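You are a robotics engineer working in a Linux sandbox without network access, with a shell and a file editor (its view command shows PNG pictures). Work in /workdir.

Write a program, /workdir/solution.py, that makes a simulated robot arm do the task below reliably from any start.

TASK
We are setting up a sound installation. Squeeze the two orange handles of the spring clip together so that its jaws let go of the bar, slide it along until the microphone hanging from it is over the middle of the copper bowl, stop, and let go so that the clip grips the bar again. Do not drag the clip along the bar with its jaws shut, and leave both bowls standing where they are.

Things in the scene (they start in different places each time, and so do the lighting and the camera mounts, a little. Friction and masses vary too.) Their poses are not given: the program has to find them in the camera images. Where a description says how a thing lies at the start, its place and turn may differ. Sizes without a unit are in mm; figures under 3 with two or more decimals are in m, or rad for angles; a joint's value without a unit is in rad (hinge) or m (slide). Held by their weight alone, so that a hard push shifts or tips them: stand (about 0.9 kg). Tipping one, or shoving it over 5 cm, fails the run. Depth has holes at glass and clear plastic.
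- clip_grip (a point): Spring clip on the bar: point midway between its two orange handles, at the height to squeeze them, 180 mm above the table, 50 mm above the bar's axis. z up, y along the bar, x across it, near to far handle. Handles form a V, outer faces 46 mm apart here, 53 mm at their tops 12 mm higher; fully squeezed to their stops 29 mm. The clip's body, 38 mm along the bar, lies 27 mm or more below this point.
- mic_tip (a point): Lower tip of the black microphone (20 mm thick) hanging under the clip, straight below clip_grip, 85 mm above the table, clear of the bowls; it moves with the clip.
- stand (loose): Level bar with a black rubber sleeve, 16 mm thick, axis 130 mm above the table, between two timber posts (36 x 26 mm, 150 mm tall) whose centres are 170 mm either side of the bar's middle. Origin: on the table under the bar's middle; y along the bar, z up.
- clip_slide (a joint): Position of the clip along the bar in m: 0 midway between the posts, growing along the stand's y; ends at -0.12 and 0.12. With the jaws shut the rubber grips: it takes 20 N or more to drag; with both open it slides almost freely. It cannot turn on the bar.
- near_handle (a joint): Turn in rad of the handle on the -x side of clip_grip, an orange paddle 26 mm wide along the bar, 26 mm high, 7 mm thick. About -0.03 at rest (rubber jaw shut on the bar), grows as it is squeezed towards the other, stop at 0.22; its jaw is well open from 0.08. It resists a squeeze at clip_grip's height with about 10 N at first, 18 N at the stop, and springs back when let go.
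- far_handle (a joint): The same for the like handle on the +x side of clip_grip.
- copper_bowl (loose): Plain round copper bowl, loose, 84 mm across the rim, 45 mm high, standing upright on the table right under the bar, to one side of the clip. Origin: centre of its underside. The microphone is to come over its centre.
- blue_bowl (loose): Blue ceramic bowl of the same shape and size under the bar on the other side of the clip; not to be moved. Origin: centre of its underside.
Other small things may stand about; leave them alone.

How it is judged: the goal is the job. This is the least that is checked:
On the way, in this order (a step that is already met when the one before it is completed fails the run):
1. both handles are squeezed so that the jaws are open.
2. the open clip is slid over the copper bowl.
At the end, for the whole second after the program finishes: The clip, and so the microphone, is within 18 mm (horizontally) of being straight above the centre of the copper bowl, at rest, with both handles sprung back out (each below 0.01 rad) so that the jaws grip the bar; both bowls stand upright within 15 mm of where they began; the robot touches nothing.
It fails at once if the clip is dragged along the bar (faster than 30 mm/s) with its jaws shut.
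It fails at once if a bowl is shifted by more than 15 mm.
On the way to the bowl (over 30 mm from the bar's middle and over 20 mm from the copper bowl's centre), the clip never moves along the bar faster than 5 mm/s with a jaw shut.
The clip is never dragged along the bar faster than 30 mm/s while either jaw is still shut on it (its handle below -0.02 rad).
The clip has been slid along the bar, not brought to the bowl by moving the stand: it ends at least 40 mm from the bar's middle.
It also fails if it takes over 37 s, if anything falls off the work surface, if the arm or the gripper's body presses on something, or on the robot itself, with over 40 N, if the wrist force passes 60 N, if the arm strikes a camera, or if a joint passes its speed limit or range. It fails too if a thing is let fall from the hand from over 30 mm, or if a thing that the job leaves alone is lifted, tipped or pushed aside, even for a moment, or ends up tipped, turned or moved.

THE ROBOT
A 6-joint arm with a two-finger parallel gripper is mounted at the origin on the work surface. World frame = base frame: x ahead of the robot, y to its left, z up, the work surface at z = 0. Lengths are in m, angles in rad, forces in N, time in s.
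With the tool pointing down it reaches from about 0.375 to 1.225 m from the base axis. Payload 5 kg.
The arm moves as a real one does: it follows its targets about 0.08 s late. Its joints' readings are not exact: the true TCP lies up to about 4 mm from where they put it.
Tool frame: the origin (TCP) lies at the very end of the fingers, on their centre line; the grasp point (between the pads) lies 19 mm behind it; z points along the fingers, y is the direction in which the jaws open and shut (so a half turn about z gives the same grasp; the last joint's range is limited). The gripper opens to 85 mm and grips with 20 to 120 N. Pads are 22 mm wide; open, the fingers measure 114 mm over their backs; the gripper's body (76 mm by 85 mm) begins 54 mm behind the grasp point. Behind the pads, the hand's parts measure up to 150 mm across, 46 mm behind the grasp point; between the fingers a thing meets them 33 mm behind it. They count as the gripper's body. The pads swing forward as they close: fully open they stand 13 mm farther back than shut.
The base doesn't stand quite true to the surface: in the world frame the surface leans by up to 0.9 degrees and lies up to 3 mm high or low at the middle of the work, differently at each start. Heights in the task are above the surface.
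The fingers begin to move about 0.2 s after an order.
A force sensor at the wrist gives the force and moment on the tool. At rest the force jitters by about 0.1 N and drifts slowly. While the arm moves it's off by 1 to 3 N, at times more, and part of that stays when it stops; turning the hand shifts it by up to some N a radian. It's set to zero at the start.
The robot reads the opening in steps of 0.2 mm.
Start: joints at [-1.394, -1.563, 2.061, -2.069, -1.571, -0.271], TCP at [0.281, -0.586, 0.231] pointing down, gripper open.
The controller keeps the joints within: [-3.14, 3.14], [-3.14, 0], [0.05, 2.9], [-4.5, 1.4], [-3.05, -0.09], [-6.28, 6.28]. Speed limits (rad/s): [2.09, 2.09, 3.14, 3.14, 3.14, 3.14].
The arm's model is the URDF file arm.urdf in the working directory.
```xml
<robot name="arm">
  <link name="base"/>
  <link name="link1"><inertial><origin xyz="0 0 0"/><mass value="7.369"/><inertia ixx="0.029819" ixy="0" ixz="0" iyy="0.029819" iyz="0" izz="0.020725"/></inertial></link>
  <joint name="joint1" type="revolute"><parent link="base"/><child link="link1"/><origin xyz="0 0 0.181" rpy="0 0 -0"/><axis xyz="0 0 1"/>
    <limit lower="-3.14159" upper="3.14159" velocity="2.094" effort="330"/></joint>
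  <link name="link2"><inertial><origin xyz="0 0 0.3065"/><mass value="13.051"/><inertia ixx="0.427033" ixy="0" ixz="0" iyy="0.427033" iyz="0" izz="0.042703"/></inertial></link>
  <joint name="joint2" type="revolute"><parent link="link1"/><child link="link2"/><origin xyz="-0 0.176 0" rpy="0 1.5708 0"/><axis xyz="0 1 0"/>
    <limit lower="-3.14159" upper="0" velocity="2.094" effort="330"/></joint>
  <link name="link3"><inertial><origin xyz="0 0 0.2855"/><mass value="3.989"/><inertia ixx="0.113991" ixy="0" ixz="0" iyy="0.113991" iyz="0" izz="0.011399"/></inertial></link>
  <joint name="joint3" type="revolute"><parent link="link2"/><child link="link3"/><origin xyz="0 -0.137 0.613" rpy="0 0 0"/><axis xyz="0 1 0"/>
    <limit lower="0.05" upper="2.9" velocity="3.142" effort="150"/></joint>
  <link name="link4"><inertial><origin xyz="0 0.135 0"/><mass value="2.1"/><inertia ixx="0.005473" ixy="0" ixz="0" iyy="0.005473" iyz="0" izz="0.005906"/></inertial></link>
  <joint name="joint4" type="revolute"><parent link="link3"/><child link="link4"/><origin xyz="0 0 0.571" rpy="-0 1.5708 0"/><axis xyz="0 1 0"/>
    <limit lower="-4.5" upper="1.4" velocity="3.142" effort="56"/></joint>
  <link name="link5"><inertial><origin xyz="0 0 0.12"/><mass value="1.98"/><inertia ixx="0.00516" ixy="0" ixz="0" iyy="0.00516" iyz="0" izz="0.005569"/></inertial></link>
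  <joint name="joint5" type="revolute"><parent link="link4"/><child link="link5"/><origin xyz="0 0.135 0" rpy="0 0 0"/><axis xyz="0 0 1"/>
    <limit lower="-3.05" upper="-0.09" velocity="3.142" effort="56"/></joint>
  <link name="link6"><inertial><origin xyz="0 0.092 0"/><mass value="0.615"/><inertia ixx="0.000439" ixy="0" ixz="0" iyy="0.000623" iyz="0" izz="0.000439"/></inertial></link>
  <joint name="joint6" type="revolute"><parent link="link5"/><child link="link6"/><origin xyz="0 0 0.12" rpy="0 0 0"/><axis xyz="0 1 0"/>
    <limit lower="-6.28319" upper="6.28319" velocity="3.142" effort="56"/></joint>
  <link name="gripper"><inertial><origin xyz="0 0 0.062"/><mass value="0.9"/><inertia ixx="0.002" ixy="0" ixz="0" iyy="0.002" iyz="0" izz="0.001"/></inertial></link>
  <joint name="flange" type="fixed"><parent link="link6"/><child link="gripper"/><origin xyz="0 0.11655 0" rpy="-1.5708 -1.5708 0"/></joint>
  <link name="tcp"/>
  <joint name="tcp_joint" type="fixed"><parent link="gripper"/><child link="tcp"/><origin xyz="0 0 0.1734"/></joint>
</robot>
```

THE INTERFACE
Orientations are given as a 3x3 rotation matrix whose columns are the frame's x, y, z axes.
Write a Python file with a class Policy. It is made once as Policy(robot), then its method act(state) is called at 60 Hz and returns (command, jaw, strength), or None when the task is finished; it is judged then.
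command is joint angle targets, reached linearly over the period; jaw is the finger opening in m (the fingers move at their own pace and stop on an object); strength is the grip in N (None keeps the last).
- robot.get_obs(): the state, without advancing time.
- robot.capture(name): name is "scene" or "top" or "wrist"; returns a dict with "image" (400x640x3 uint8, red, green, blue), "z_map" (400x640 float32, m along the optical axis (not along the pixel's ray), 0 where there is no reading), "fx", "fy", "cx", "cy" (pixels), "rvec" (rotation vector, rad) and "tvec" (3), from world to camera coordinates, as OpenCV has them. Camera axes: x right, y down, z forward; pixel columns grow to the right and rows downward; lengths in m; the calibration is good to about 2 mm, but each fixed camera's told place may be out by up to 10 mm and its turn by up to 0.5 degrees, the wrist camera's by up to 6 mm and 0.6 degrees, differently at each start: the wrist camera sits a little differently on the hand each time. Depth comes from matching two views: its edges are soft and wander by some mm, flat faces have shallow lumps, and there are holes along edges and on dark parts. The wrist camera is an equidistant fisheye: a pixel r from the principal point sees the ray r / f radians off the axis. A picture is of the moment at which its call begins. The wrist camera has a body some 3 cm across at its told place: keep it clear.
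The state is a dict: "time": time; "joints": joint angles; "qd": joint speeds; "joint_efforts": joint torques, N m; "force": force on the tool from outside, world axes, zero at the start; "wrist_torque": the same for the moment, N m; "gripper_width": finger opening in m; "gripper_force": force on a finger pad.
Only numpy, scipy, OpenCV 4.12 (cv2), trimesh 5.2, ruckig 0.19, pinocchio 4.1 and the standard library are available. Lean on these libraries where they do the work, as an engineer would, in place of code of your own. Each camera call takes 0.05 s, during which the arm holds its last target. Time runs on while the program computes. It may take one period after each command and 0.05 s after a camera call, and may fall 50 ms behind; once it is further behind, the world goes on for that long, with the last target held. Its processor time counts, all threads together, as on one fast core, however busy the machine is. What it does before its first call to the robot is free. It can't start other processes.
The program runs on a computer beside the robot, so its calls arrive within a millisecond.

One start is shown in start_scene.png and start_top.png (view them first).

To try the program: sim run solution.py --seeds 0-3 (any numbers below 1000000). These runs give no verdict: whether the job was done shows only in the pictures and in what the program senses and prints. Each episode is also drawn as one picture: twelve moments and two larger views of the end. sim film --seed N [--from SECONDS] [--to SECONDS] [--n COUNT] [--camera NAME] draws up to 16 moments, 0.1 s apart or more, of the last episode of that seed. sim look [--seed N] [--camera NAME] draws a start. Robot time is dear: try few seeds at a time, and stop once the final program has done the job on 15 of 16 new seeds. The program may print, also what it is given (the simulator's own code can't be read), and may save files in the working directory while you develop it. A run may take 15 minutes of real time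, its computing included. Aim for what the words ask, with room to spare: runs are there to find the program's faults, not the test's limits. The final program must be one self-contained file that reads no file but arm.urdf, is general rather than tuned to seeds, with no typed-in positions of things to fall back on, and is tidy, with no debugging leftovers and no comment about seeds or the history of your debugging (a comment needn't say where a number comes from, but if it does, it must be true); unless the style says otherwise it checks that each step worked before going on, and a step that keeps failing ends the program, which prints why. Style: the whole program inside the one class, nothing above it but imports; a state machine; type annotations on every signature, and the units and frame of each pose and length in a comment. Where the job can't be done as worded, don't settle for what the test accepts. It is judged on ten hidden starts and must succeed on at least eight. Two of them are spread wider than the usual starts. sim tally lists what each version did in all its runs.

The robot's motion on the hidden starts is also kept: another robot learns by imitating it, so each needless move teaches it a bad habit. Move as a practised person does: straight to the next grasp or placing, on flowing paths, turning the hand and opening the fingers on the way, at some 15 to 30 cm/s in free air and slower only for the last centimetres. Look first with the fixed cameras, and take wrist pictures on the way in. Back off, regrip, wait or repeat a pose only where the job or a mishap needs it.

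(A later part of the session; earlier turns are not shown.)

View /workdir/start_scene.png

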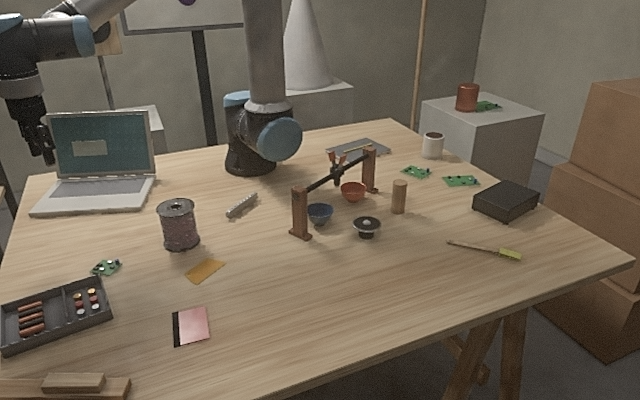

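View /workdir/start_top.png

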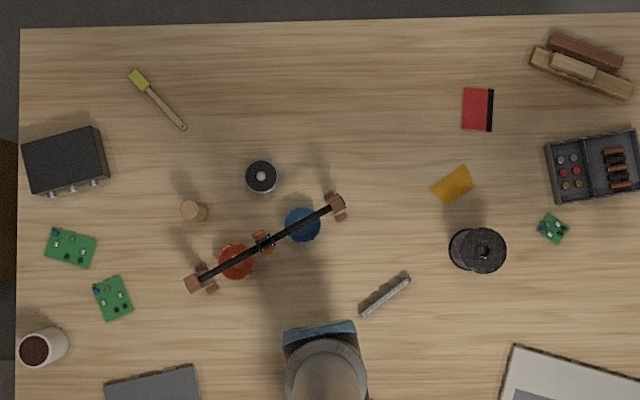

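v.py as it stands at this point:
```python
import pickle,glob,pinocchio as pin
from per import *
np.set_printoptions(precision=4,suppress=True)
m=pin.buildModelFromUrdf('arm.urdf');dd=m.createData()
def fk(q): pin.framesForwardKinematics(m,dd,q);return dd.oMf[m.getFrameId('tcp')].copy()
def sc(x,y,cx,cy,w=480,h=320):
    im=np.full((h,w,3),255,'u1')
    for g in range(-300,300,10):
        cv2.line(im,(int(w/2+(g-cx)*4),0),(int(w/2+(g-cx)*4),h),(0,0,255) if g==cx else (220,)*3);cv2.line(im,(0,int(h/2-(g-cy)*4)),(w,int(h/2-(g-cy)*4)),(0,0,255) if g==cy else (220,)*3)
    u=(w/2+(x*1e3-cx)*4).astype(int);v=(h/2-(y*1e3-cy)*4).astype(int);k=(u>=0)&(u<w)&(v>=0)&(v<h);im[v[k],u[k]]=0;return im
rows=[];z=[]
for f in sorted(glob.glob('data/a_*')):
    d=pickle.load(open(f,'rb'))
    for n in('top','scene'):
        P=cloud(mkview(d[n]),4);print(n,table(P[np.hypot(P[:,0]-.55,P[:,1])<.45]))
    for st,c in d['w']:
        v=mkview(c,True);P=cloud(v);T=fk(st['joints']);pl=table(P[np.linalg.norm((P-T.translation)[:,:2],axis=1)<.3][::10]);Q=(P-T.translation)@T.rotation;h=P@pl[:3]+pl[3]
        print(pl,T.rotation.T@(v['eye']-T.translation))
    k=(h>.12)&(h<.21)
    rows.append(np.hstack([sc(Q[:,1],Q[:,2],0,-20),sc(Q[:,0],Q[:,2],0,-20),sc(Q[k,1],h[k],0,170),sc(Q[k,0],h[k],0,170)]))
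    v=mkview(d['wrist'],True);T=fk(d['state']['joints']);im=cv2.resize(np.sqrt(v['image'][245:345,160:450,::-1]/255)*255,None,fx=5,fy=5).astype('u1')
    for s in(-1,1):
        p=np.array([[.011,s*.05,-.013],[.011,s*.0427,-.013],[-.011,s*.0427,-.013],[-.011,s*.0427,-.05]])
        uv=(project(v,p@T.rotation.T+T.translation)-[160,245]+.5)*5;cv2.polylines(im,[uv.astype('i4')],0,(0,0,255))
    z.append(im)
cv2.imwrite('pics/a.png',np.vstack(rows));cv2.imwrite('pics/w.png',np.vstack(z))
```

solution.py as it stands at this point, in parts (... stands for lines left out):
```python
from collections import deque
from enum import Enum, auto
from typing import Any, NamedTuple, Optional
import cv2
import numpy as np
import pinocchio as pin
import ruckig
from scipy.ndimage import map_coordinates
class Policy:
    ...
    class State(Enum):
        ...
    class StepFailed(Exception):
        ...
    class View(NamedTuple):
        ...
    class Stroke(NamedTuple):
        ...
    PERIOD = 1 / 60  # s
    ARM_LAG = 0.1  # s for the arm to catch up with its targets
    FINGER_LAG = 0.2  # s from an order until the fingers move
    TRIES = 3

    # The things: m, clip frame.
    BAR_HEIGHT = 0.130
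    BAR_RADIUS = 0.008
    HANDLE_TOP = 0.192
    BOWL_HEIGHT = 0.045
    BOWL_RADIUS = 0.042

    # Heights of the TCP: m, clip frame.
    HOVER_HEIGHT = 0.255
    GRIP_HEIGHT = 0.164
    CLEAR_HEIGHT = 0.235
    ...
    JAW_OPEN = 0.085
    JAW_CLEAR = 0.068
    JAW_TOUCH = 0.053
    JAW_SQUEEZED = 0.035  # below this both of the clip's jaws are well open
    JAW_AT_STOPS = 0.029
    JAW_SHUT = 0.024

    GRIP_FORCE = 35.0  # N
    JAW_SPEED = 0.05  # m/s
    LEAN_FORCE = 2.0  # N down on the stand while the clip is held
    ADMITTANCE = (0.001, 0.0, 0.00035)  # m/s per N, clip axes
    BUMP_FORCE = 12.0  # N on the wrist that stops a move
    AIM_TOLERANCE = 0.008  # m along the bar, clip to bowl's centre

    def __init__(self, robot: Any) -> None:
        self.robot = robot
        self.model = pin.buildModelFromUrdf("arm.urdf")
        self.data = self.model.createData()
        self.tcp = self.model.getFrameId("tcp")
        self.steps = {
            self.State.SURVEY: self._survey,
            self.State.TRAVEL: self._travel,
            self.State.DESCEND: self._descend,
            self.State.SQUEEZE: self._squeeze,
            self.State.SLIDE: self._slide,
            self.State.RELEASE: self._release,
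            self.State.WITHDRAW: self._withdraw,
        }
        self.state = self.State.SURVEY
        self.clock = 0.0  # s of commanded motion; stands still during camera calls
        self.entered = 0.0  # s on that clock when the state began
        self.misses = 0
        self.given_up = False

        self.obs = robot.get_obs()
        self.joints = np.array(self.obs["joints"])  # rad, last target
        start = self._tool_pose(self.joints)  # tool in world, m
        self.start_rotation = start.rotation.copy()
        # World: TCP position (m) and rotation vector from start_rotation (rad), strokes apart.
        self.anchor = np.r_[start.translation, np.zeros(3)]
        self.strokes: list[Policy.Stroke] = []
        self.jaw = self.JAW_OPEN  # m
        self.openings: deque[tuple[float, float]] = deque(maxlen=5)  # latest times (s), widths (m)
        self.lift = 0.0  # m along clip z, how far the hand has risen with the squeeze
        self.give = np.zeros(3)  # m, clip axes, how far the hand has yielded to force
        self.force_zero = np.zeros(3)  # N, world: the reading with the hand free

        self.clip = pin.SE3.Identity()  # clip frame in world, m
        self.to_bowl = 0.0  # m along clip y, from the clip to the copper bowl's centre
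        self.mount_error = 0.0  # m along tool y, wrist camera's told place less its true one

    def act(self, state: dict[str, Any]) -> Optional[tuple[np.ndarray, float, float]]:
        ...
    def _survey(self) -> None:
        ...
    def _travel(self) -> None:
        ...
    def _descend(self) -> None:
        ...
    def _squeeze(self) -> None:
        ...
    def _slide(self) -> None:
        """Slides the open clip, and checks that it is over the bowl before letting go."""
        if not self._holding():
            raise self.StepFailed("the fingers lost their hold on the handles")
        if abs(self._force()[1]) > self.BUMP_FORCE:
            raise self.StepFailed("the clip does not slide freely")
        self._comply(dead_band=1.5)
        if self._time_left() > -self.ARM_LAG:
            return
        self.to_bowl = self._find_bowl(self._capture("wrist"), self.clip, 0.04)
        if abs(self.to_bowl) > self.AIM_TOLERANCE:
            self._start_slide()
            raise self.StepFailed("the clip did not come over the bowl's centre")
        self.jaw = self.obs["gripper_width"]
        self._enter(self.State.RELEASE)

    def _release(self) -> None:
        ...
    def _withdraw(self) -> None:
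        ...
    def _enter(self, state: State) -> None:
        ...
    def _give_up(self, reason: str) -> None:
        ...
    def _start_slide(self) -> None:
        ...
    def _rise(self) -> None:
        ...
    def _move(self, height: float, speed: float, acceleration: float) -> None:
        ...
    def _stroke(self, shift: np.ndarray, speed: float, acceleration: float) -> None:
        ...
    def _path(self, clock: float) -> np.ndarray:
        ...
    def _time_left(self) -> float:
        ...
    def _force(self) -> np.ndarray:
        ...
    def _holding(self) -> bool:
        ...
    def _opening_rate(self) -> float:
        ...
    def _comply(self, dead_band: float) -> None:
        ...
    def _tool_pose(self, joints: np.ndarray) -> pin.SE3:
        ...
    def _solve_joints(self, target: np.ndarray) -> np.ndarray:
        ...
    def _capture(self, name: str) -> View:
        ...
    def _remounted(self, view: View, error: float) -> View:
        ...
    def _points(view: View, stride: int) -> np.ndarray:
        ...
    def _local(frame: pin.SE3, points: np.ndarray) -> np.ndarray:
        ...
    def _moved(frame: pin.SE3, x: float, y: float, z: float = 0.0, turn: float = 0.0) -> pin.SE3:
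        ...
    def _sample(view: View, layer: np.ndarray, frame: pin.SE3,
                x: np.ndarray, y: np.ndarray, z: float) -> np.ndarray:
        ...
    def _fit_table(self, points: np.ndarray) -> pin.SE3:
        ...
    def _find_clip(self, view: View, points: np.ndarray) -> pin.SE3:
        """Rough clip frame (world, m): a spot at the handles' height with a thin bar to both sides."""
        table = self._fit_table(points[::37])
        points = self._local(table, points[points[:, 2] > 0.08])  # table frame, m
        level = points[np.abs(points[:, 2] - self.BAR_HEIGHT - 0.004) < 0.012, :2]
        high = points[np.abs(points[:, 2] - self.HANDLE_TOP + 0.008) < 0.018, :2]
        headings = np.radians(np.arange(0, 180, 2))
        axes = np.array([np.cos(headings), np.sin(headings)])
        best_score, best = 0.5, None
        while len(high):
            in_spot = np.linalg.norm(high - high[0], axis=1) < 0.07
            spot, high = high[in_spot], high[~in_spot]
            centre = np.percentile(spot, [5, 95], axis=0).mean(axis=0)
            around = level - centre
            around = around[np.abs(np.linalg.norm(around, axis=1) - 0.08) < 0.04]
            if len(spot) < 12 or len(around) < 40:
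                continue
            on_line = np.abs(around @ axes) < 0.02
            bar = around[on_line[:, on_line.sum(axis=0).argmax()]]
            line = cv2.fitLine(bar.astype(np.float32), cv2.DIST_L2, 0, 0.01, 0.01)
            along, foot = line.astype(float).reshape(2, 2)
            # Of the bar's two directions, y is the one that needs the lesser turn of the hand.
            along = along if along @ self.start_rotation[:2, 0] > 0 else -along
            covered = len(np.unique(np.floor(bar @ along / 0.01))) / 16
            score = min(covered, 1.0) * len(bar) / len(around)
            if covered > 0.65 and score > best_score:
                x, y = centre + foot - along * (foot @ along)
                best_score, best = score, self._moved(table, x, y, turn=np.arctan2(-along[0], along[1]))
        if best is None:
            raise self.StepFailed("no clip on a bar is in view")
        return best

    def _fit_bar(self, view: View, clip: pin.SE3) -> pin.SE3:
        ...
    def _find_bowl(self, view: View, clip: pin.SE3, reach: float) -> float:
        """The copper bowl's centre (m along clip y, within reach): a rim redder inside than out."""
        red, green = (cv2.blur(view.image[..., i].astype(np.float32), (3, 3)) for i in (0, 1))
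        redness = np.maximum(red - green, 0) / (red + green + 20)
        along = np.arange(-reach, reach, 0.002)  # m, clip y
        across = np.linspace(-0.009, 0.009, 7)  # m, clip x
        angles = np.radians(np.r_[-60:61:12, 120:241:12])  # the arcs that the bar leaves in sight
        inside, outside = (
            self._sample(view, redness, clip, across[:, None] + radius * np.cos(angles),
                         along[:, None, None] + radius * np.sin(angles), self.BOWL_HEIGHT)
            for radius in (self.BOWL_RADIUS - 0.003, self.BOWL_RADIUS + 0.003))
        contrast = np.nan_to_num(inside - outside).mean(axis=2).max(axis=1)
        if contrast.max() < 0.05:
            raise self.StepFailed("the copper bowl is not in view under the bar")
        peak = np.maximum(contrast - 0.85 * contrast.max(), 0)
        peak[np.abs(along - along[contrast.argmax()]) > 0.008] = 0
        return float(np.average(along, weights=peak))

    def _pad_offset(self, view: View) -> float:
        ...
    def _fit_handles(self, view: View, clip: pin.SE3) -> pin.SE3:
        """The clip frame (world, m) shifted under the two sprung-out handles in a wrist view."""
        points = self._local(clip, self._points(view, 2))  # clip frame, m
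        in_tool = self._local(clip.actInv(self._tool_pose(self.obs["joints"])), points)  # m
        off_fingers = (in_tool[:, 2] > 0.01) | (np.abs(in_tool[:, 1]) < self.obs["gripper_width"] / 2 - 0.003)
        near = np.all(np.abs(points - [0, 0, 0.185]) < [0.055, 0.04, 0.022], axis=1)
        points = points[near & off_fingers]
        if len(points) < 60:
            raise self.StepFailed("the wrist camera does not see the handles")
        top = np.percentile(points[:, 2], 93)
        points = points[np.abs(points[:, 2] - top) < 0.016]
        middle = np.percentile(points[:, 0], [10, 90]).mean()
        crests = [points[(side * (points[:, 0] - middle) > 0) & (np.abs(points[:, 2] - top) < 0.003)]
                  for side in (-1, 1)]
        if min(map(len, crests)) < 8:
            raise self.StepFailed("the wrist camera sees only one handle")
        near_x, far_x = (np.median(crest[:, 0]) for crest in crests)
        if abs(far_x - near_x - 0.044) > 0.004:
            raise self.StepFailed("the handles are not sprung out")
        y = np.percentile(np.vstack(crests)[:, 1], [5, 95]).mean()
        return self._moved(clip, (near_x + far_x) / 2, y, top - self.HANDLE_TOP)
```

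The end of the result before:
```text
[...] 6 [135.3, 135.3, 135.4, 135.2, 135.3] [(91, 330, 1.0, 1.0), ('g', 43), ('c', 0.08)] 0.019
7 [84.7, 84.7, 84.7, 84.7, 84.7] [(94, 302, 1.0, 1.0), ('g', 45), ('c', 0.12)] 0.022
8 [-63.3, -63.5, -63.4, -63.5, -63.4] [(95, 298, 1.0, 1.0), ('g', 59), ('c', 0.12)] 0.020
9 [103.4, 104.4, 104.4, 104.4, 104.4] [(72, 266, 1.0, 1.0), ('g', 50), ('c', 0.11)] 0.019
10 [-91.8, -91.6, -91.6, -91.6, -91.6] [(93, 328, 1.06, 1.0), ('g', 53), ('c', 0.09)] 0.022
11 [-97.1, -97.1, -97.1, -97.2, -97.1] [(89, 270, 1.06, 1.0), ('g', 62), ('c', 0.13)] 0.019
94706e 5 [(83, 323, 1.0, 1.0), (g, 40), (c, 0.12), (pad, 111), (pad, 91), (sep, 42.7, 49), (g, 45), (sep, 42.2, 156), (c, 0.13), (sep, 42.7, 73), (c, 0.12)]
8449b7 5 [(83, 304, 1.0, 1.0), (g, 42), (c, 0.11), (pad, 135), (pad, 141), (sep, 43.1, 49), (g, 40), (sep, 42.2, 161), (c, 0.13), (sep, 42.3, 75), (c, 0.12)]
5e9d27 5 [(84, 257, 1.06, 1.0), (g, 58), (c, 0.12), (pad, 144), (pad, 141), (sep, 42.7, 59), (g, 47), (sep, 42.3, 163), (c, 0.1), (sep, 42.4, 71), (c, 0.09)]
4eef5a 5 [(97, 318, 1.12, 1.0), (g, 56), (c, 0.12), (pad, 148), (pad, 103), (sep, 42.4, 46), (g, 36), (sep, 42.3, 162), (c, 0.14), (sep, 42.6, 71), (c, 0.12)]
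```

```bash
cd /workdir; cat > ed.py <<'E'
s=open('solution.py').read()
def R(a,b):
    global s
    assert s.count(a)==1,a
    s=s.replace(a,b)
R("near_x - 0.044)","near_x - self.HANDLE_SPREAD)")
R("    BOWL_HEIGHT =","    HANDLE_SPREAD = 0.0425  # between the crests of the sprung-out handles\n    BOWL_HEIGHT =")
R("contrast.max() < 0.05","contrast.max() < 0.035")
R("    BUMP_FORCE = 12.0  # N on the wrist that stops a move\n","    BUMP_FORCE = 10.0  # N along clip z that stops the descent\n    JAM_FORCE = 7.0  # N along clip y that stops the slide\n")
R("abs(self._force()[1]) > self.BUMP_FORCE","abs(self._force()[1]) > self.JAM_FORCE")
R("""        off_fingers = (in_tool[:, 2] > 0.01) | (np.abs(in_tool[:, 1]) < self.obs["gripper_width"] / 2 - 0.003)
""","""        half_gap = self.obs["gripper_width"] / 2 - 0.003  # m along tool y
        off_fingers = (in_tool[:, 2] > 0.01) | (np.abs(in_tool[:, 1]) < half_gap)
""")
R("""            covered = len(np.unique(np.floor(bar @ along / 0.01))) / 16
""","""            covered = len(np.unique(np.floor(bar @ along / 0.01))) / 16  # of the 16 cm looked at
""")
R("top = np.percentile(points[:, 2], 93)","top = np.percentile(points[:, 2], 93)  # m, clip z")
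R("(rad), strokes apart.","(rad), before any stroke.")
open('solution.py','w').write(s)
E
python3 ed.py; rm data/r_*; cat solution.py wrap.txt > dev.py; sim run dev.py --seeds 6-10 | grep -v drawn; python3 off.py
cat > v.py <<'E'
import pickle,glob,numpy as np,cv2
cv2.imwrite('pics/a.png',np.vstack([np.hstack([s[2][:,110:510,::-1] for s in pickle.load(open(f,'rb'))[1][1:5]]) for f in sorted(glob.glob('data/r_*'))]))
E
python3 v.py
```

View /workdir/pics/a.png

```text
seed 6: ran (9.58 s)
  peaks (forces smoothed over 0.04 s; joint_speed as a share of its limit): {'wrist_N': 9.58, 'joint_speed': 0.28}
  printed:
    Done: the clip is shut, 6 mm along the bar from the bowl's centre.
    a5a374 mount 1.2 [ 0.557 -0.091  0.008] bar 1.0 0.20deg | bowl 135.3 | H[-1.5  0.8  1.7] | bar -0.8 0.01deg | H[-0.2 -0.4  0.1] | bowl -5.9 | H[ 0.4  0.2 -0.7] | bowl -5.7
    sq [-1.5 -0.5 -0.9]..[ 2.8  1.  10.4] ; sl [-1.8 -1.4 -1. ]..[1.6 0.6 5. ] ; rel [-0.6 -0.5 -5.4]..[1.5 0.3 2.1] w 28.4
seed 7: ran (8.78 s)
  peaks (forces smoothed over 0.04 s; joint_speed as a share of its limit): {'wrist_N': 10.12, 'joint_speed': 0.33}
  printed:
    Done: the clip is shut, 2 mm along the bar from the bowl's centre.
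    cc263c mount -2.4 [ 0.417 -0.097  0.   ] bar 1.6 -0.08deg | bowl 84.7 | H[ 1.4 -2.5  2.3] | bar 0.9 0.55deg | H[-0.2  0.6  0.2] | bowl -2.0 | H[ 0.9  0.1 -0.1] | bowl -2.3
    sq [-1.1 -0.3 -0.6]..[ 3.3  1.4 11.2] ; sl [-1.7 -1.7  3. ]..[2.6 0.3 6.8] ; rel [-0.8 -0.8 -4.1]..[1.1 0.2 3.3] w 28.6
seed 8: ran (8.9 s)
  peaks (forces smoothed over 0.04 s; joint_speed as a share of its limit): {'wrist_N': 9.29, 'joint_speed': 0.31}
  printed:
    Done: the clip is shut, 3 mm along the bar from the bowl's centre.
    09088f mount -2.8 [0.504 0.113 0.002] bar 0.3 -1.02deg | bowl -63.4 | H[ 4.3 -1.8 -3. ] | bar -0.5 0.50deg | H[-0.6 -0.8  0.2] | bowl -2.6 | H[0.9 0.  0.3] | bowl -3.5
    sq [-1.4 -0.2 -1.3]..[1.9 0.6 9.8] ; sl [-1.2  0.1  3.1]..[0.5 1.9 5.5] ; rel [-1.5 -0.3 -2.5]..[0.5 0.7 4. ] w 28.6
seed 9: ran (9.18 s)
  peaks (forces smoothed over 0.04 s; joint_speed as a share of its limit): {'wrist_N': 8.83, 'joint_speed': 0.24}
  printed:
    Done: the clip is shut, 3 mm along the bar from the bowl's centre.
    e4e42c mount 1.8 [ 0.692 -0.139  0.001] bar 0.7 -0.34deg | bowl 104.4 | H[11.9 -1.9  5. ] | bar -1.4 0.67deg | H[-1.  -0.5  0.6] | bowl -2.3 | H[0.3 0.4 0.2] | bowl -2.9
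    sq [-1.1 -0.8 -0.8]..[2.5 0.3 9.5] ; sl [-1.8 -1.7  3.2]..[1.1 0.8 5.9] ; rel [-1.5 -0.9 -1.8]..[0.2 0.5 4.2] w 28.6
seed 10: ran (8.93 s)
  peaks (forces smoothed over 0.04 s; joint_speed as a share of its limit): {'wrist_N': 8.44, 'joint_speed': 0.3}
  printed:
    Done: the clip is shut, 4 mm along the bar from the bowl's centre.
    2f8f5f mount -4.3 [ 0.577  0.053 -0.   ] bar 0.6 0.76deg | bowl -91.6 | H[ 1.3 -0.8 -2.4] | bar -1.4 0.95deg | H[-0.1 -1.   0.3] | bowl -2.5 | H[-1.   0.6 -0.3] | bowl -4.0
    sq [-1.5 -0.4 -1.3]..[2.2 0.7 8.3] ; sl [-1.6 -0.3  0.9]..[-0.   2.1  5.3] ; rel [-1.5 -0.3 -5.3]..[0.3 0.4 1.7] w 28.6
5 run
2f8f5f 5 [(93, 328, 1.06, 1.0), (g, 53), (c, 0.09), (pad, 137), (pad, 136), (sep, 41.9, 50), (g, 38), (sep, 42.5, 156), (c, 0.12), (sep, 42.3, 71), (c, 0.11)]
e4e42c 5 [(72, 266, 1.0, 1.0), (g, 50), (c, 0.11), (pad, 129), (pad, 99), (sep, 42.7, 65), (g, 34), (sep, 42.2, 165), (c, 0.09), (sep, 42.4, 74), (c, 0.08)]
09088f 5 [(95, 298, 1.0, 1.0), (g, 59), (c, 0.12), (pad, 148), (pad, 114), (sep, 42.2, 53), (g, 49), (sep, 42.3, 162), (c, 0.14), (sep, 42.9, 74), (c, 0.13)]
a5a374 5 [(91, 330, 1.0, 1.0), (g, 43), (c, 0.08), (pad, 106), (pad, 89), (sep, 41.8, 54), (g, 43), (sep, 42.0, 167), (c, 0.11), (sep, 41.8, 76), (c, 0.09)]
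cc263c 5 [(94, 302, 1.0, 1.0), (g, 45), (c, 0.12), (pad, 113), (pad, 87), (sep, 42.7, 51), (g, 38), (sep, 42.3, 169), (c, 0.11), (sep, 42.7, 74), (c, 0.1)]
```

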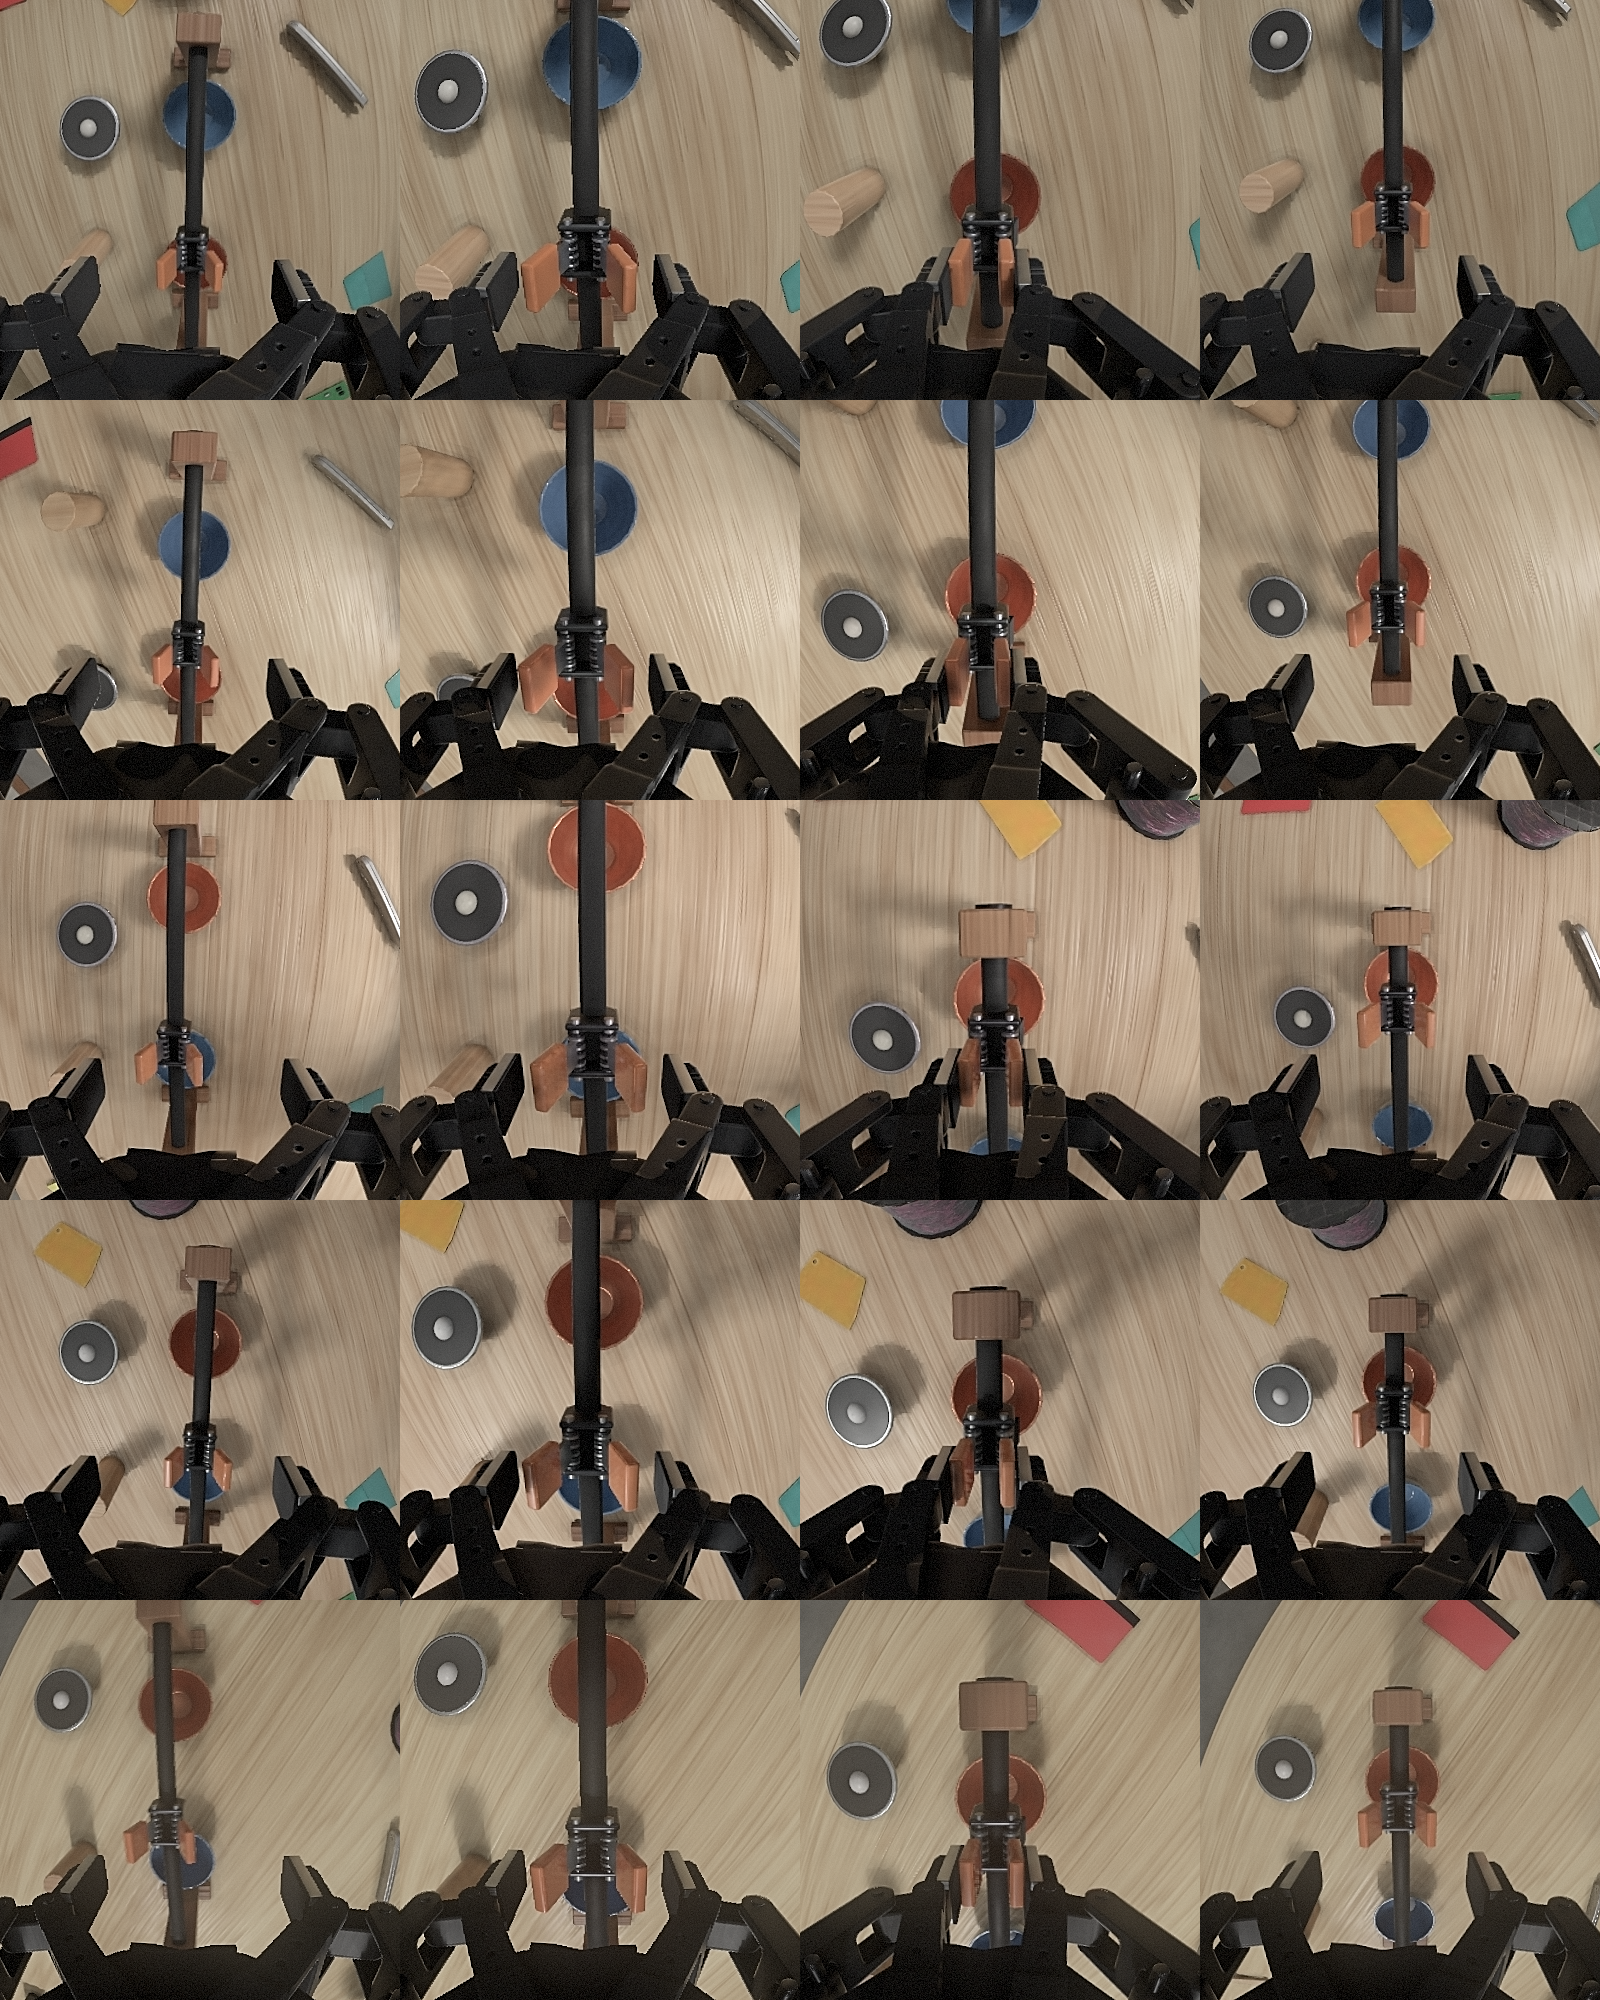

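```bash
cd /workdir; sed -i 's/LEAN_FORCE = 2.0/LEAN_FORCE = 4.0/' solution.py; sim run solution.py --seeds 1000-1015 | tee final.log; cat > v.py <<'E'
import re,cv2,numpy as np
F=re.findall(r'picture: (\S+)',open('final.log').read());T=[]
for f in F:
    im=cv2.imread(f);T.append(np.hstack([cv2.resize(im[480:630,1000:1110],(264,360),interpolation=2),im[690:1050,185:415]]))
while len(T)%4:T.append(T[0]*0)
if T: cv2.imwrite('pics/a.png',np.vstack([np.hstack(T[i:i+4]) for i in range(0,len(T),4)]))
print(len(F))
E
python3 v.py
```

```text
seed 1000: ran (8.72 s)
  peaks (forces smoothed over 0.04 s; joint_speed as a share of its limit): {'wrist_N': 11.45, 'joint_speed': 0.34}
  printed:
    Done: the clip is shut, 3 mm along the bar from the bowl's centre.
seed 1001: ran (9.0 s)
  peaks (forces smoothed over 0.04 s; joint_speed as a share of its limit): {'wrist_N': 11.36, 'joint_speed': 0.29}
  printed:
    Done: the clip is shut, 2 mm along the bar from the bowl's centre.
seed 1002: ran (8.2 s)
  peaks (forces smoothed over 0.04 s; joint_speed as a share of its limit): {'wrist_N': 11.61, 'joint_speed': 0.31}
  printed:
    Done: the clip is shut, 2 mm along the bar from the bowl's centre.
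seed 1003: ran (8.75 s)
  peaks (forces smoothed over 0.04 s; joint_speed as a share of its limit): {'wrist_N': 11.13, 'joint_speed': 0.25}
  printed:
    Done: the clip is shut, 4 mm along the bar from the bowl's centre.
seed 1004: ran (8.15 s)
  peaks (forces smoothed over 0.04 s; joint_speed as a share of its limit): {'wrist_N': 11.69, 'joint_speed': 0.28}
  printed:
    Done: the clip is shut, 1 mm along the bar from the bowl's centre.
seed 1005: ran (9.1 s)
  peaks (forces smoothed over 0.04 s; joint_speed as a share of its limit): {'wrist_N': 11.29, 'joint_speed': 0.27}
  printed:
    Done: the clip is shut, 1 mm along the bar from the bowl's centre.
seed 1006: ran (8.98 s)
  peaks (forces smoothed over 0.04 s; joint_speed as a share of its limit): {'wrist_N': 11.39, 'joint_speed': 0.3}
  printed:
    Done: the clip is shut, 4 mm along the bar from the bowl's centre.
seed 1007: ran (9.25 s)
  peaks (forces smoothed over 0.04 s; joint_speed as a share of its limit): {'wrist_N': 11.51, 'joint_speed': 0.32}
  printed:
    Done: the clip is shut, 2 mm along the bar from the bowl's centre.
seed 1008: ran (8.97 s)
  peaks (forces smoothed over 0.04 s; joint_speed as a share of its limit): {'wrist_N': 12.05, 'joint_speed': 0.32}
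  printed:
    Done: the clip is shut, 2 mm along the bar from the bowl's centre.
seed 1009: ran (8.8 s)
  peaks (forces smoothed over 0.04 s; joint_speed as a share of its limit): {'wrist_N': 11.19, 'joint_speed': 0.25}
  printed:
    Done: the clip is shut, 6 mm along the bar from the bowl's centre.
seed 1010: ran (8.58 s)
  peaks (forces smoothed over 0.04 s; joint_speed as a share of its limit): {'wrist_N': 11.19, 'joint_speed': 0.31}
  printed:
    Done: the clip is shut, 1 mm along the bar from the bowl's centre.
seed 1011: ran (9.08 s)
  peaks (forces smoothed over 0.04 s; joint_speed as a share of its limit): {'wrist_N': 11.74, 'joint_speed': 0.28}
  printed:
    Done: the clip is shut, 0 mm along the bar from the bowl's centre.
seed 1012: ran (9.37 s)
  peaks (forces smoothed over 0.04 s; joint_speed as a share of its limit): {'wrist_N': 11.91, 'joint_speed': 0.33}
  printed:
    Done: the clip is shut, 1 mm along the bar from the bowl's centre.
seed 1013: ran (8.92 s)
  peaks (forces smoothed over 0.04 s; joint_speed as a share of its limit): {'wrist_N': 11.03, 'joint_speed': 0.28}
  printed:
    Done: the clip is shut, 0 mm along the bar from the bowl's centre.
seed 1014: ran (9.45 s)
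  peaks (forces smoothed over 0.04 s; joint_speed as a share of its limit): {'wrist_N': 11.81, 'joint_speed': 0.32}
  printed:
    Done: the clip is shut, 0 mm along the bar from the bowl's centre.
seed 1015: ran (9.68 s)
  peaks (forces smoothed over 0.04 s; joint_speed as a share of its limit): {'wrist_N': 11.06, 'joint_speed': 0.27}
  printed:
    Done: the clip is shut, 2 mm along the bar from the bowl's centre.
seed 1000 drawn, picture: /workdir/pics/film_43_1000.png
seed 1001 drawn, picture: /workdir/pics/film_43_1001.png
seed 1002 drawn, picture: /workdir/pics/film_43_1002.png
seed 1003 drawn, picture: /workdir/pics/film_43_1003.png
seed 1004 drawn, picture: /workdir/pics/film_43_1004.png
seed 1005 drawn, picture: /workdir/pics/film_43_1005.png
seed 1006 drawn, picture: /workdir/pics/film_43_1006.png
seed 1007 drawn, picture: /workdir/pics/film_43_1007.png
seed 1008 drawn, picture: /workdir/pics/film_43_1008.png
seed 1009 drawn, picture: /workdir/pics/film_43_1009.png
seed 1010 drawn, picture: /workdir/pics/film_43_1010.png
seed 1011 drawn, picture: /workdir/pics/film_43_1011.png
seed 1012 drawn, picture: /workdir/pics/film_43_1012.png
seed 1013 drawn, picture: /workdir/pics/film_43_1013.png
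seed 1014 drawn, picture: /workdir/pics/film_43_1014.png
seed 1015 drawn, picture: /workdir/pics/film_43_1015.png
16 run
16
```

```bash
cd /workdir; cat > v.py <<'E'
import re,cv2,numpy as np
F=re.findall(r'picture: (\S+)',open('final.log').read());T=[]
z=lambda a:cv2.resize(a,None,fx=2.25,fy=2.25,interpolation=2)
for f in F:
    im=cv2.imread(f);T.append(np.hstack([np.vstack([z(im[85:165,90:218]),z(im[535:615,990:1118])]),im[690:1050,195:405]]))
cv2.imwrite('pics/a.png',np.vstack([np.hstack(T[i:i+4]) for i in range(0,16,4)]))
E
python3 v.py; sim tally; sed -n 1,235p solution.py
```

View /workdir/pics/a.png

```text
version 1, probe.py: 12 runs, on seeds 0-11; peak wrist force 0 N, highest fall 0 mm, largest shift of a thing to be left alone 0 mm
version 2, probe2.py: 4 runs, on seeds 0-2,10; peak wrist force 1 N, highest fall 0 mm, largest shift of a thing to be left alone 0 mm
version 3, dev.py: 2 runs, on seeds 0-1; peak wrist force 48 N, highest fall 0 mm, largest shift of a thing to be left alone 0 mm
version 4, dev.py: 4 runs, on seeds 0-3; peak wrist force 10 N, highest fall 0 mm, largest shift of a thing to be left alone 0 mm
version 5, dev.py: 5 runs, on seeds 6-10; peak wrist force 10 N, highest fall 0 mm, largest shift of a thing to be left alone 0 mm
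version 6, solution.py as it stands: 16 runs, on seeds 1000-1015; peak wrist force 12 N, highest fall 0 mm, largest shift of a thing to be left alone 0 mm
from collections import deque
from enum import Enum, auto
from typing import Any, NamedTuple, Optional

import cv2
import numpy as np
import pinocchio as pin
import ruckig
from scipy.ndimage import map_coordinates


class Policy:
    """Squeezes the spring clip, slides it over the copper bowl and lets go.

    Units are m, rad, s and N throughout. Frames:
      world: the robot's base frame.
      tool:  origin at the TCP, z along the fingers, y the way the jaws shut.
      clip:  origin on the table under clip_grip, y along the bar, z the table's normal.
    """

    class State(Enum):
        SURVEY = auto()
        TRAVEL = auto()
        DESCEND = auto()
        SQUEEZE = auto()
        SLIDE = auto()
        RELEASE = auto()
        WITHDRAW = auto()
        DONE = auto()

    class StepFailed(Exception):
        """A step's check did not pass; the message says why."""

    class View(NamedTuple):
        image: np.ndarray  # RGB
        depth: np.ndarray  # m along the optical axis
        focal: np.ndarray  # px
        centre: np.ndarray  # px
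        pose: pin.SE3  # camera in world, m
        fisheye: bool

    class Stroke(NamedTuple):
        """A straight, jerk-limited move. Strokes that overlap in time add up to a curve."""

        begin: float  # s on the motion clock
        shift: np.ndarray  # world: translation (m) and rotation vector (rad)
        profile: ruckig.Trajectory  # share of the shift, 0 to 1

    PERIOD = 1 / 60  # s
    ARM_LAG = 0.1  # s for the arm to catch up with its targets
    FINGER_LAG = 0.2  # s from an order until the fingers move
    TRIES = 3

    # The things: m, clip frame.
    BAR_HEIGHT = 0.130
    BAR_RADIUS = 0.008
    HANDLE_TOP = 0.192
    HANDLE_SPREAD = 0.0425  # between the crests of the sprung-out handles
    BOWL_HEIGHT = 0.045
    BOWL_RADIUS = 0.042

    # Heights of the TCP: m, clip frame.
    HOVER_HEIGHT = 0.255
    GRIP_HEIGHT = 0.164
    CLEAR_HEIGHT = 0.235

    # Finger openings: m along tool y.
    JAW_OPEN = 0.085
    JAW_CLEAR = 0.068
    JAW_TOUCH = 0.053
    JAW_SQUEEZED = 0.035  # below this both of the clip's jaws are well open
    JAW_AT_STOPS = 0.029
    JAW_SHUT = 0.024

    GRIP_FORCE = 35.0  # N
    JAW_SPEED = 0.05  # m/s
    LEAN_FORCE = 4.0  # N down on the stand while the clip is held
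    ADMITTANCE = (0.001, 0.0, 0.00035)  # m/s per N, clip axes
    BUMP_FORCE = 10.0  # N along clip z that stops the descent
    JAM_FORCE = 7.0  # N along clip y that stops the slide
    AIM_TOLERANCE = 0.008  # m along the bar, clip to bowl's centre

    def __init__(self, robot: Any) -> None:
        self.robot = robot
        self.model = pin.buildModelFromUrdf("arm.urdf")
        self.data = self.model.createData()
        self.tcp = self.model.getFrameId("tcp")
        self.steps = {
            self.State.SURVEY: self._survey,
            self.State.TRAVEL: self._travel,
            self.State.DESCEND: self._descend,
            self.State.SQUEEZE: self._squeeze,
            self.State.SLIDE: self._slide,
            self.State.RELEASE: self._release,
            self.State.WITHDRAW: self._withdraw,
        }
        self.state = self.State.SURVEY
        self.clock = 0.0  # s of commanded motion; stands still during camera calls
        self.entered = 0.0  # s on that clock when the state began
        self.misses = 0
        self.given_up = False

        self.obs = robot.get_obs()
        self.joints = np.array(self.obs["joints"])  # rad, last target
        start = self._tool_pose(self.joints)  # tool in world, m
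        self.start_rotation = start.rotation.copy()
        # World: TCP position (m) and rotation vector from start_rotation (rad), before any stroke.
        self.anchor = np.r_[start.translation, np.zeros(3)]
        self.strokes: list[Policy.Stroke] = []
        self.jaw = self.JAW_OPEN  # m
        self.openings: deque[tuple[float, float]] = deque(maxlen=5)  # latest times (s), widths (m)
        self.lift = 0.0  # m along clip z, how far the hand has risen with the squeeze
        self.give = np.zeros(3)  # m, clip axes, how far the hand has yielded to force
        self.force_zero = np.zeros(3)  # N, world: the reading with the hand free

        self.clip = pin.SE3.Identity()  # clip frame in world, m
        self.to_bowl = 0.0  # m along clip y, from the clip to the copper bowl's centre
        self.mount_error = 0.0  # m along tool y, wrist camera's told place less its true one

    def act(self, state: dict[str, Any]) -> Optional[tuple[np.ndarray, float, float]]:
        """Returns joint targets (rad), finger opening (m) and grip (N), or None when finished."""
        self.obs = state
        self.openings.append((state["time"], state["gripper_width"]))
        try:
            self.steps[self.state]()
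        except self.StepFailed as failure:
            self.misses += 1
            if self.misses >= self.TRIES:
                self._give_up(str(failure))
        if self.state is self.State.DONE:
            return None
        self.clock += self.PERIOD
        self.joints = self._solve_joints(self._path(self.clock))
        return self.joints, self.jaw, self.GRIP_FORCE

    # ------------------------------------------------------------------ states

    def _survey(self) -> None:
        """Finds the clip and the copper bowl from above and sets off."""
        view = self._capture("top")
        points = self._points(view, 1)  # world, m
        self.clip = self._fit_bar(view, self._find_clip(view, points))
        self.to_bowl = self._find_bowl(view, self.clip, 0.17)
        self._move(self.HOVER_HEIGHT, speed=0.28, acceleration=0.7)
        self._enter(self.State.TRAVEL)

    def _travel(self) -> None:
        """Nearing the clip, corrects its pose by a wrist picture and curves down onto it."""
        if self._time_left() > 0.35:
            return
        view = self._capture("wrist")
        offset = self._pad_offset(view)  # m along tool y
        self.mount_error += offset
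        view = self._remounted(view, offset)
        self.clip = self._fit_handles(view, self.clip)
        # The two cameras' turns are about equally uncertain, so their headings are averaged.
        seen = self._fit_bar(view, self.clip)
        self.clip.rotation = pin.SE3.Interpolate(self.clip, seen, 0.5).rotation
        self._move(self.HOVER_HEIGHT, speed=0.15, acceleration=0.7)
        self._move(self.GRIP_HEIGHT, speed=0.16, acceleration=0.4)
        self.jaw = self.JAW_CLEAR
        self.force_zero = np.array(self.obs["force"])
        self._enter(self.State.DESCEND)

    def _descend(self) -> None:
        """Lowers the fingers round the handles and checks that these are between the pads."""
        if self._force()[2] > self.BUMP_FORCE:
            raise self.StepFailed("the fingers met something on the way down")
        if self._time_left() < self.FINGER_LAG:
            self.jaw -= self.JAW_SPEED * self.PERIOD
        if self._time_left() > 0.05:
            return
        seen = self._fit_handles(self._capture("wrist"), self.clip)
        if np.linalg.norm(seen.translation - self.clip.translation) > 0.008:
            raise self.StepFailed("the handles are not between the pads")
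        self.clip = seen
        self._move(self.GRIP_HEIGHT, speed=0.03, acceleration=0.3)
        self._enter(self.State.SQUEEZE)

    def _squeeze(self) -> None:
        """Squeezes the handles to their stops."""
        width = self.obs["gripper_width"]  # m
        self.jaw = max(self.JAW_SHUT, self.jaw - self.JAW_SPEED * self.PERIOD)
        if width > self.JAW_TOUCH + 0.005:
            self.force_zero += 0.3 * (self.obs["force"] - self.force_zero)
        else:
            self._comply(dead_band=0.5)
        if self._holding() and abs(self._opening_rate()) < 0.1 * self.JAW_SPEED:
            self._start_slide()
            self._enter(self.State.SLIDE)
        elif self.clock - self.entered > 3.0:
            raise self.StepFailed(f"the handles are not held squeezed, opening {width * 1000:.0f} mm")

    def _slide(self) -> None:
        """Slides the open clip, and checks that it is over the bowl before letting go."""
        if not self._holding():
            raise self.StepFailed("the fingers lost their hold on the handles")
        if abs(self._force()[1]) > self.JAM_FORCE:
            raise self.StepFailed("the clip does not slide freely")
        self._comply(dead_band=1.5)
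        if self._time_left() > -self.ARM_LAG:
            return
        self.to_bowl = self._find_bowl(self._capture("wrist"), self.clip, 0.04)
        if abs(self.to_bowl) > self.AIM_TOLERANCE:
            self._start_slide()
            raise self.StepFailed("the clip did not come over the bowl's centre")
        self.jaw = self.obs["gripper_width"]
        self._enter(self.State.RELEASE)

    def _release(self) -> None:
        """Opens the fingers at a standstill and rises once they are off the handles."""
        self.jaw = min(self.JAW_OPEN, self.jaw + self.JAW_SPEED * self.PERIOD)
        if self.obs["gripper_width"] > self.JAW_TOUCH + 0.007:
            self._rise()
            self._enter(self.State.WITHDRAW)
        elif self.clock - self.entered > 3.0:
            raise self.StepFailed("the fingers did not open")
        else:
            self._comply(dead_band=1.0)

    def _withdraw(self) -> None:
        """Clear of the clip, checks that its handles are back out and that it is over the bowl."""
        if self._time_left() > 0:
            return
        if not self.given_up:
            view = self._capture("wrist")
            miss = abs(self._find_bowl(view, self._fit_handles(view, self.clip), 0.04))  # m
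            if miss > 1.5 * self.AIM_TOLERANCE:
                raise self.StepFailed(f"the clip ended {miss * 1000:.0f} mm from the bowl's centre")
            print(f"Done: the clip is shut, {miss * 1000:.0f} mm along the bar from the bowl's centre.")
        self._enter(self.State.DONE)

    def _enter(self, state: State) -> None:
        self.state, self.entered, self.misses = state, self.clock, 0
```

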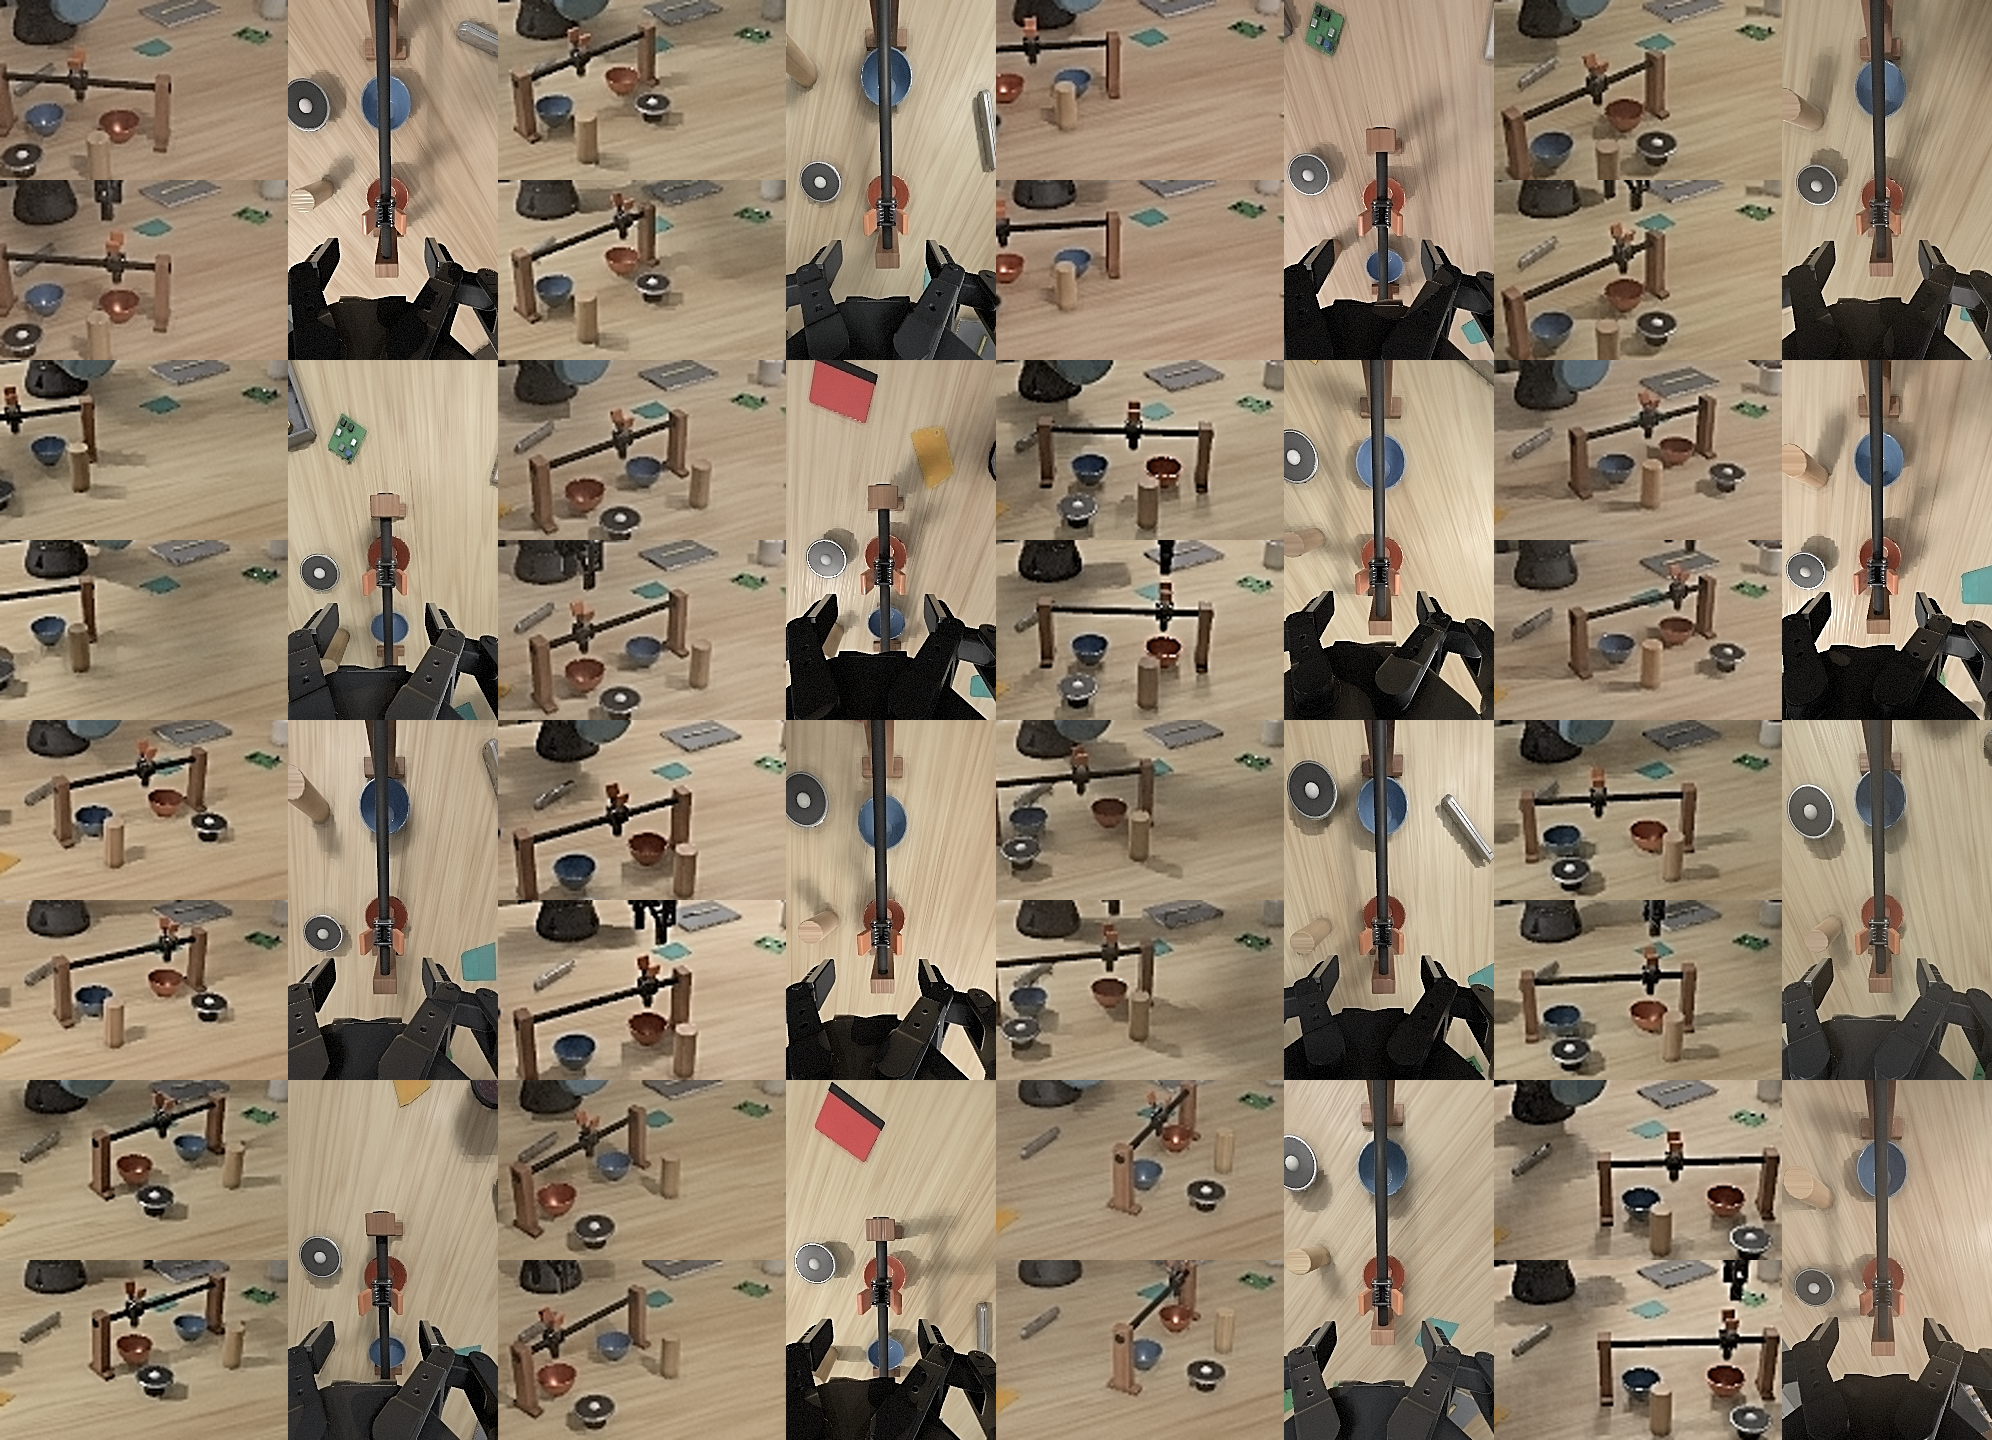

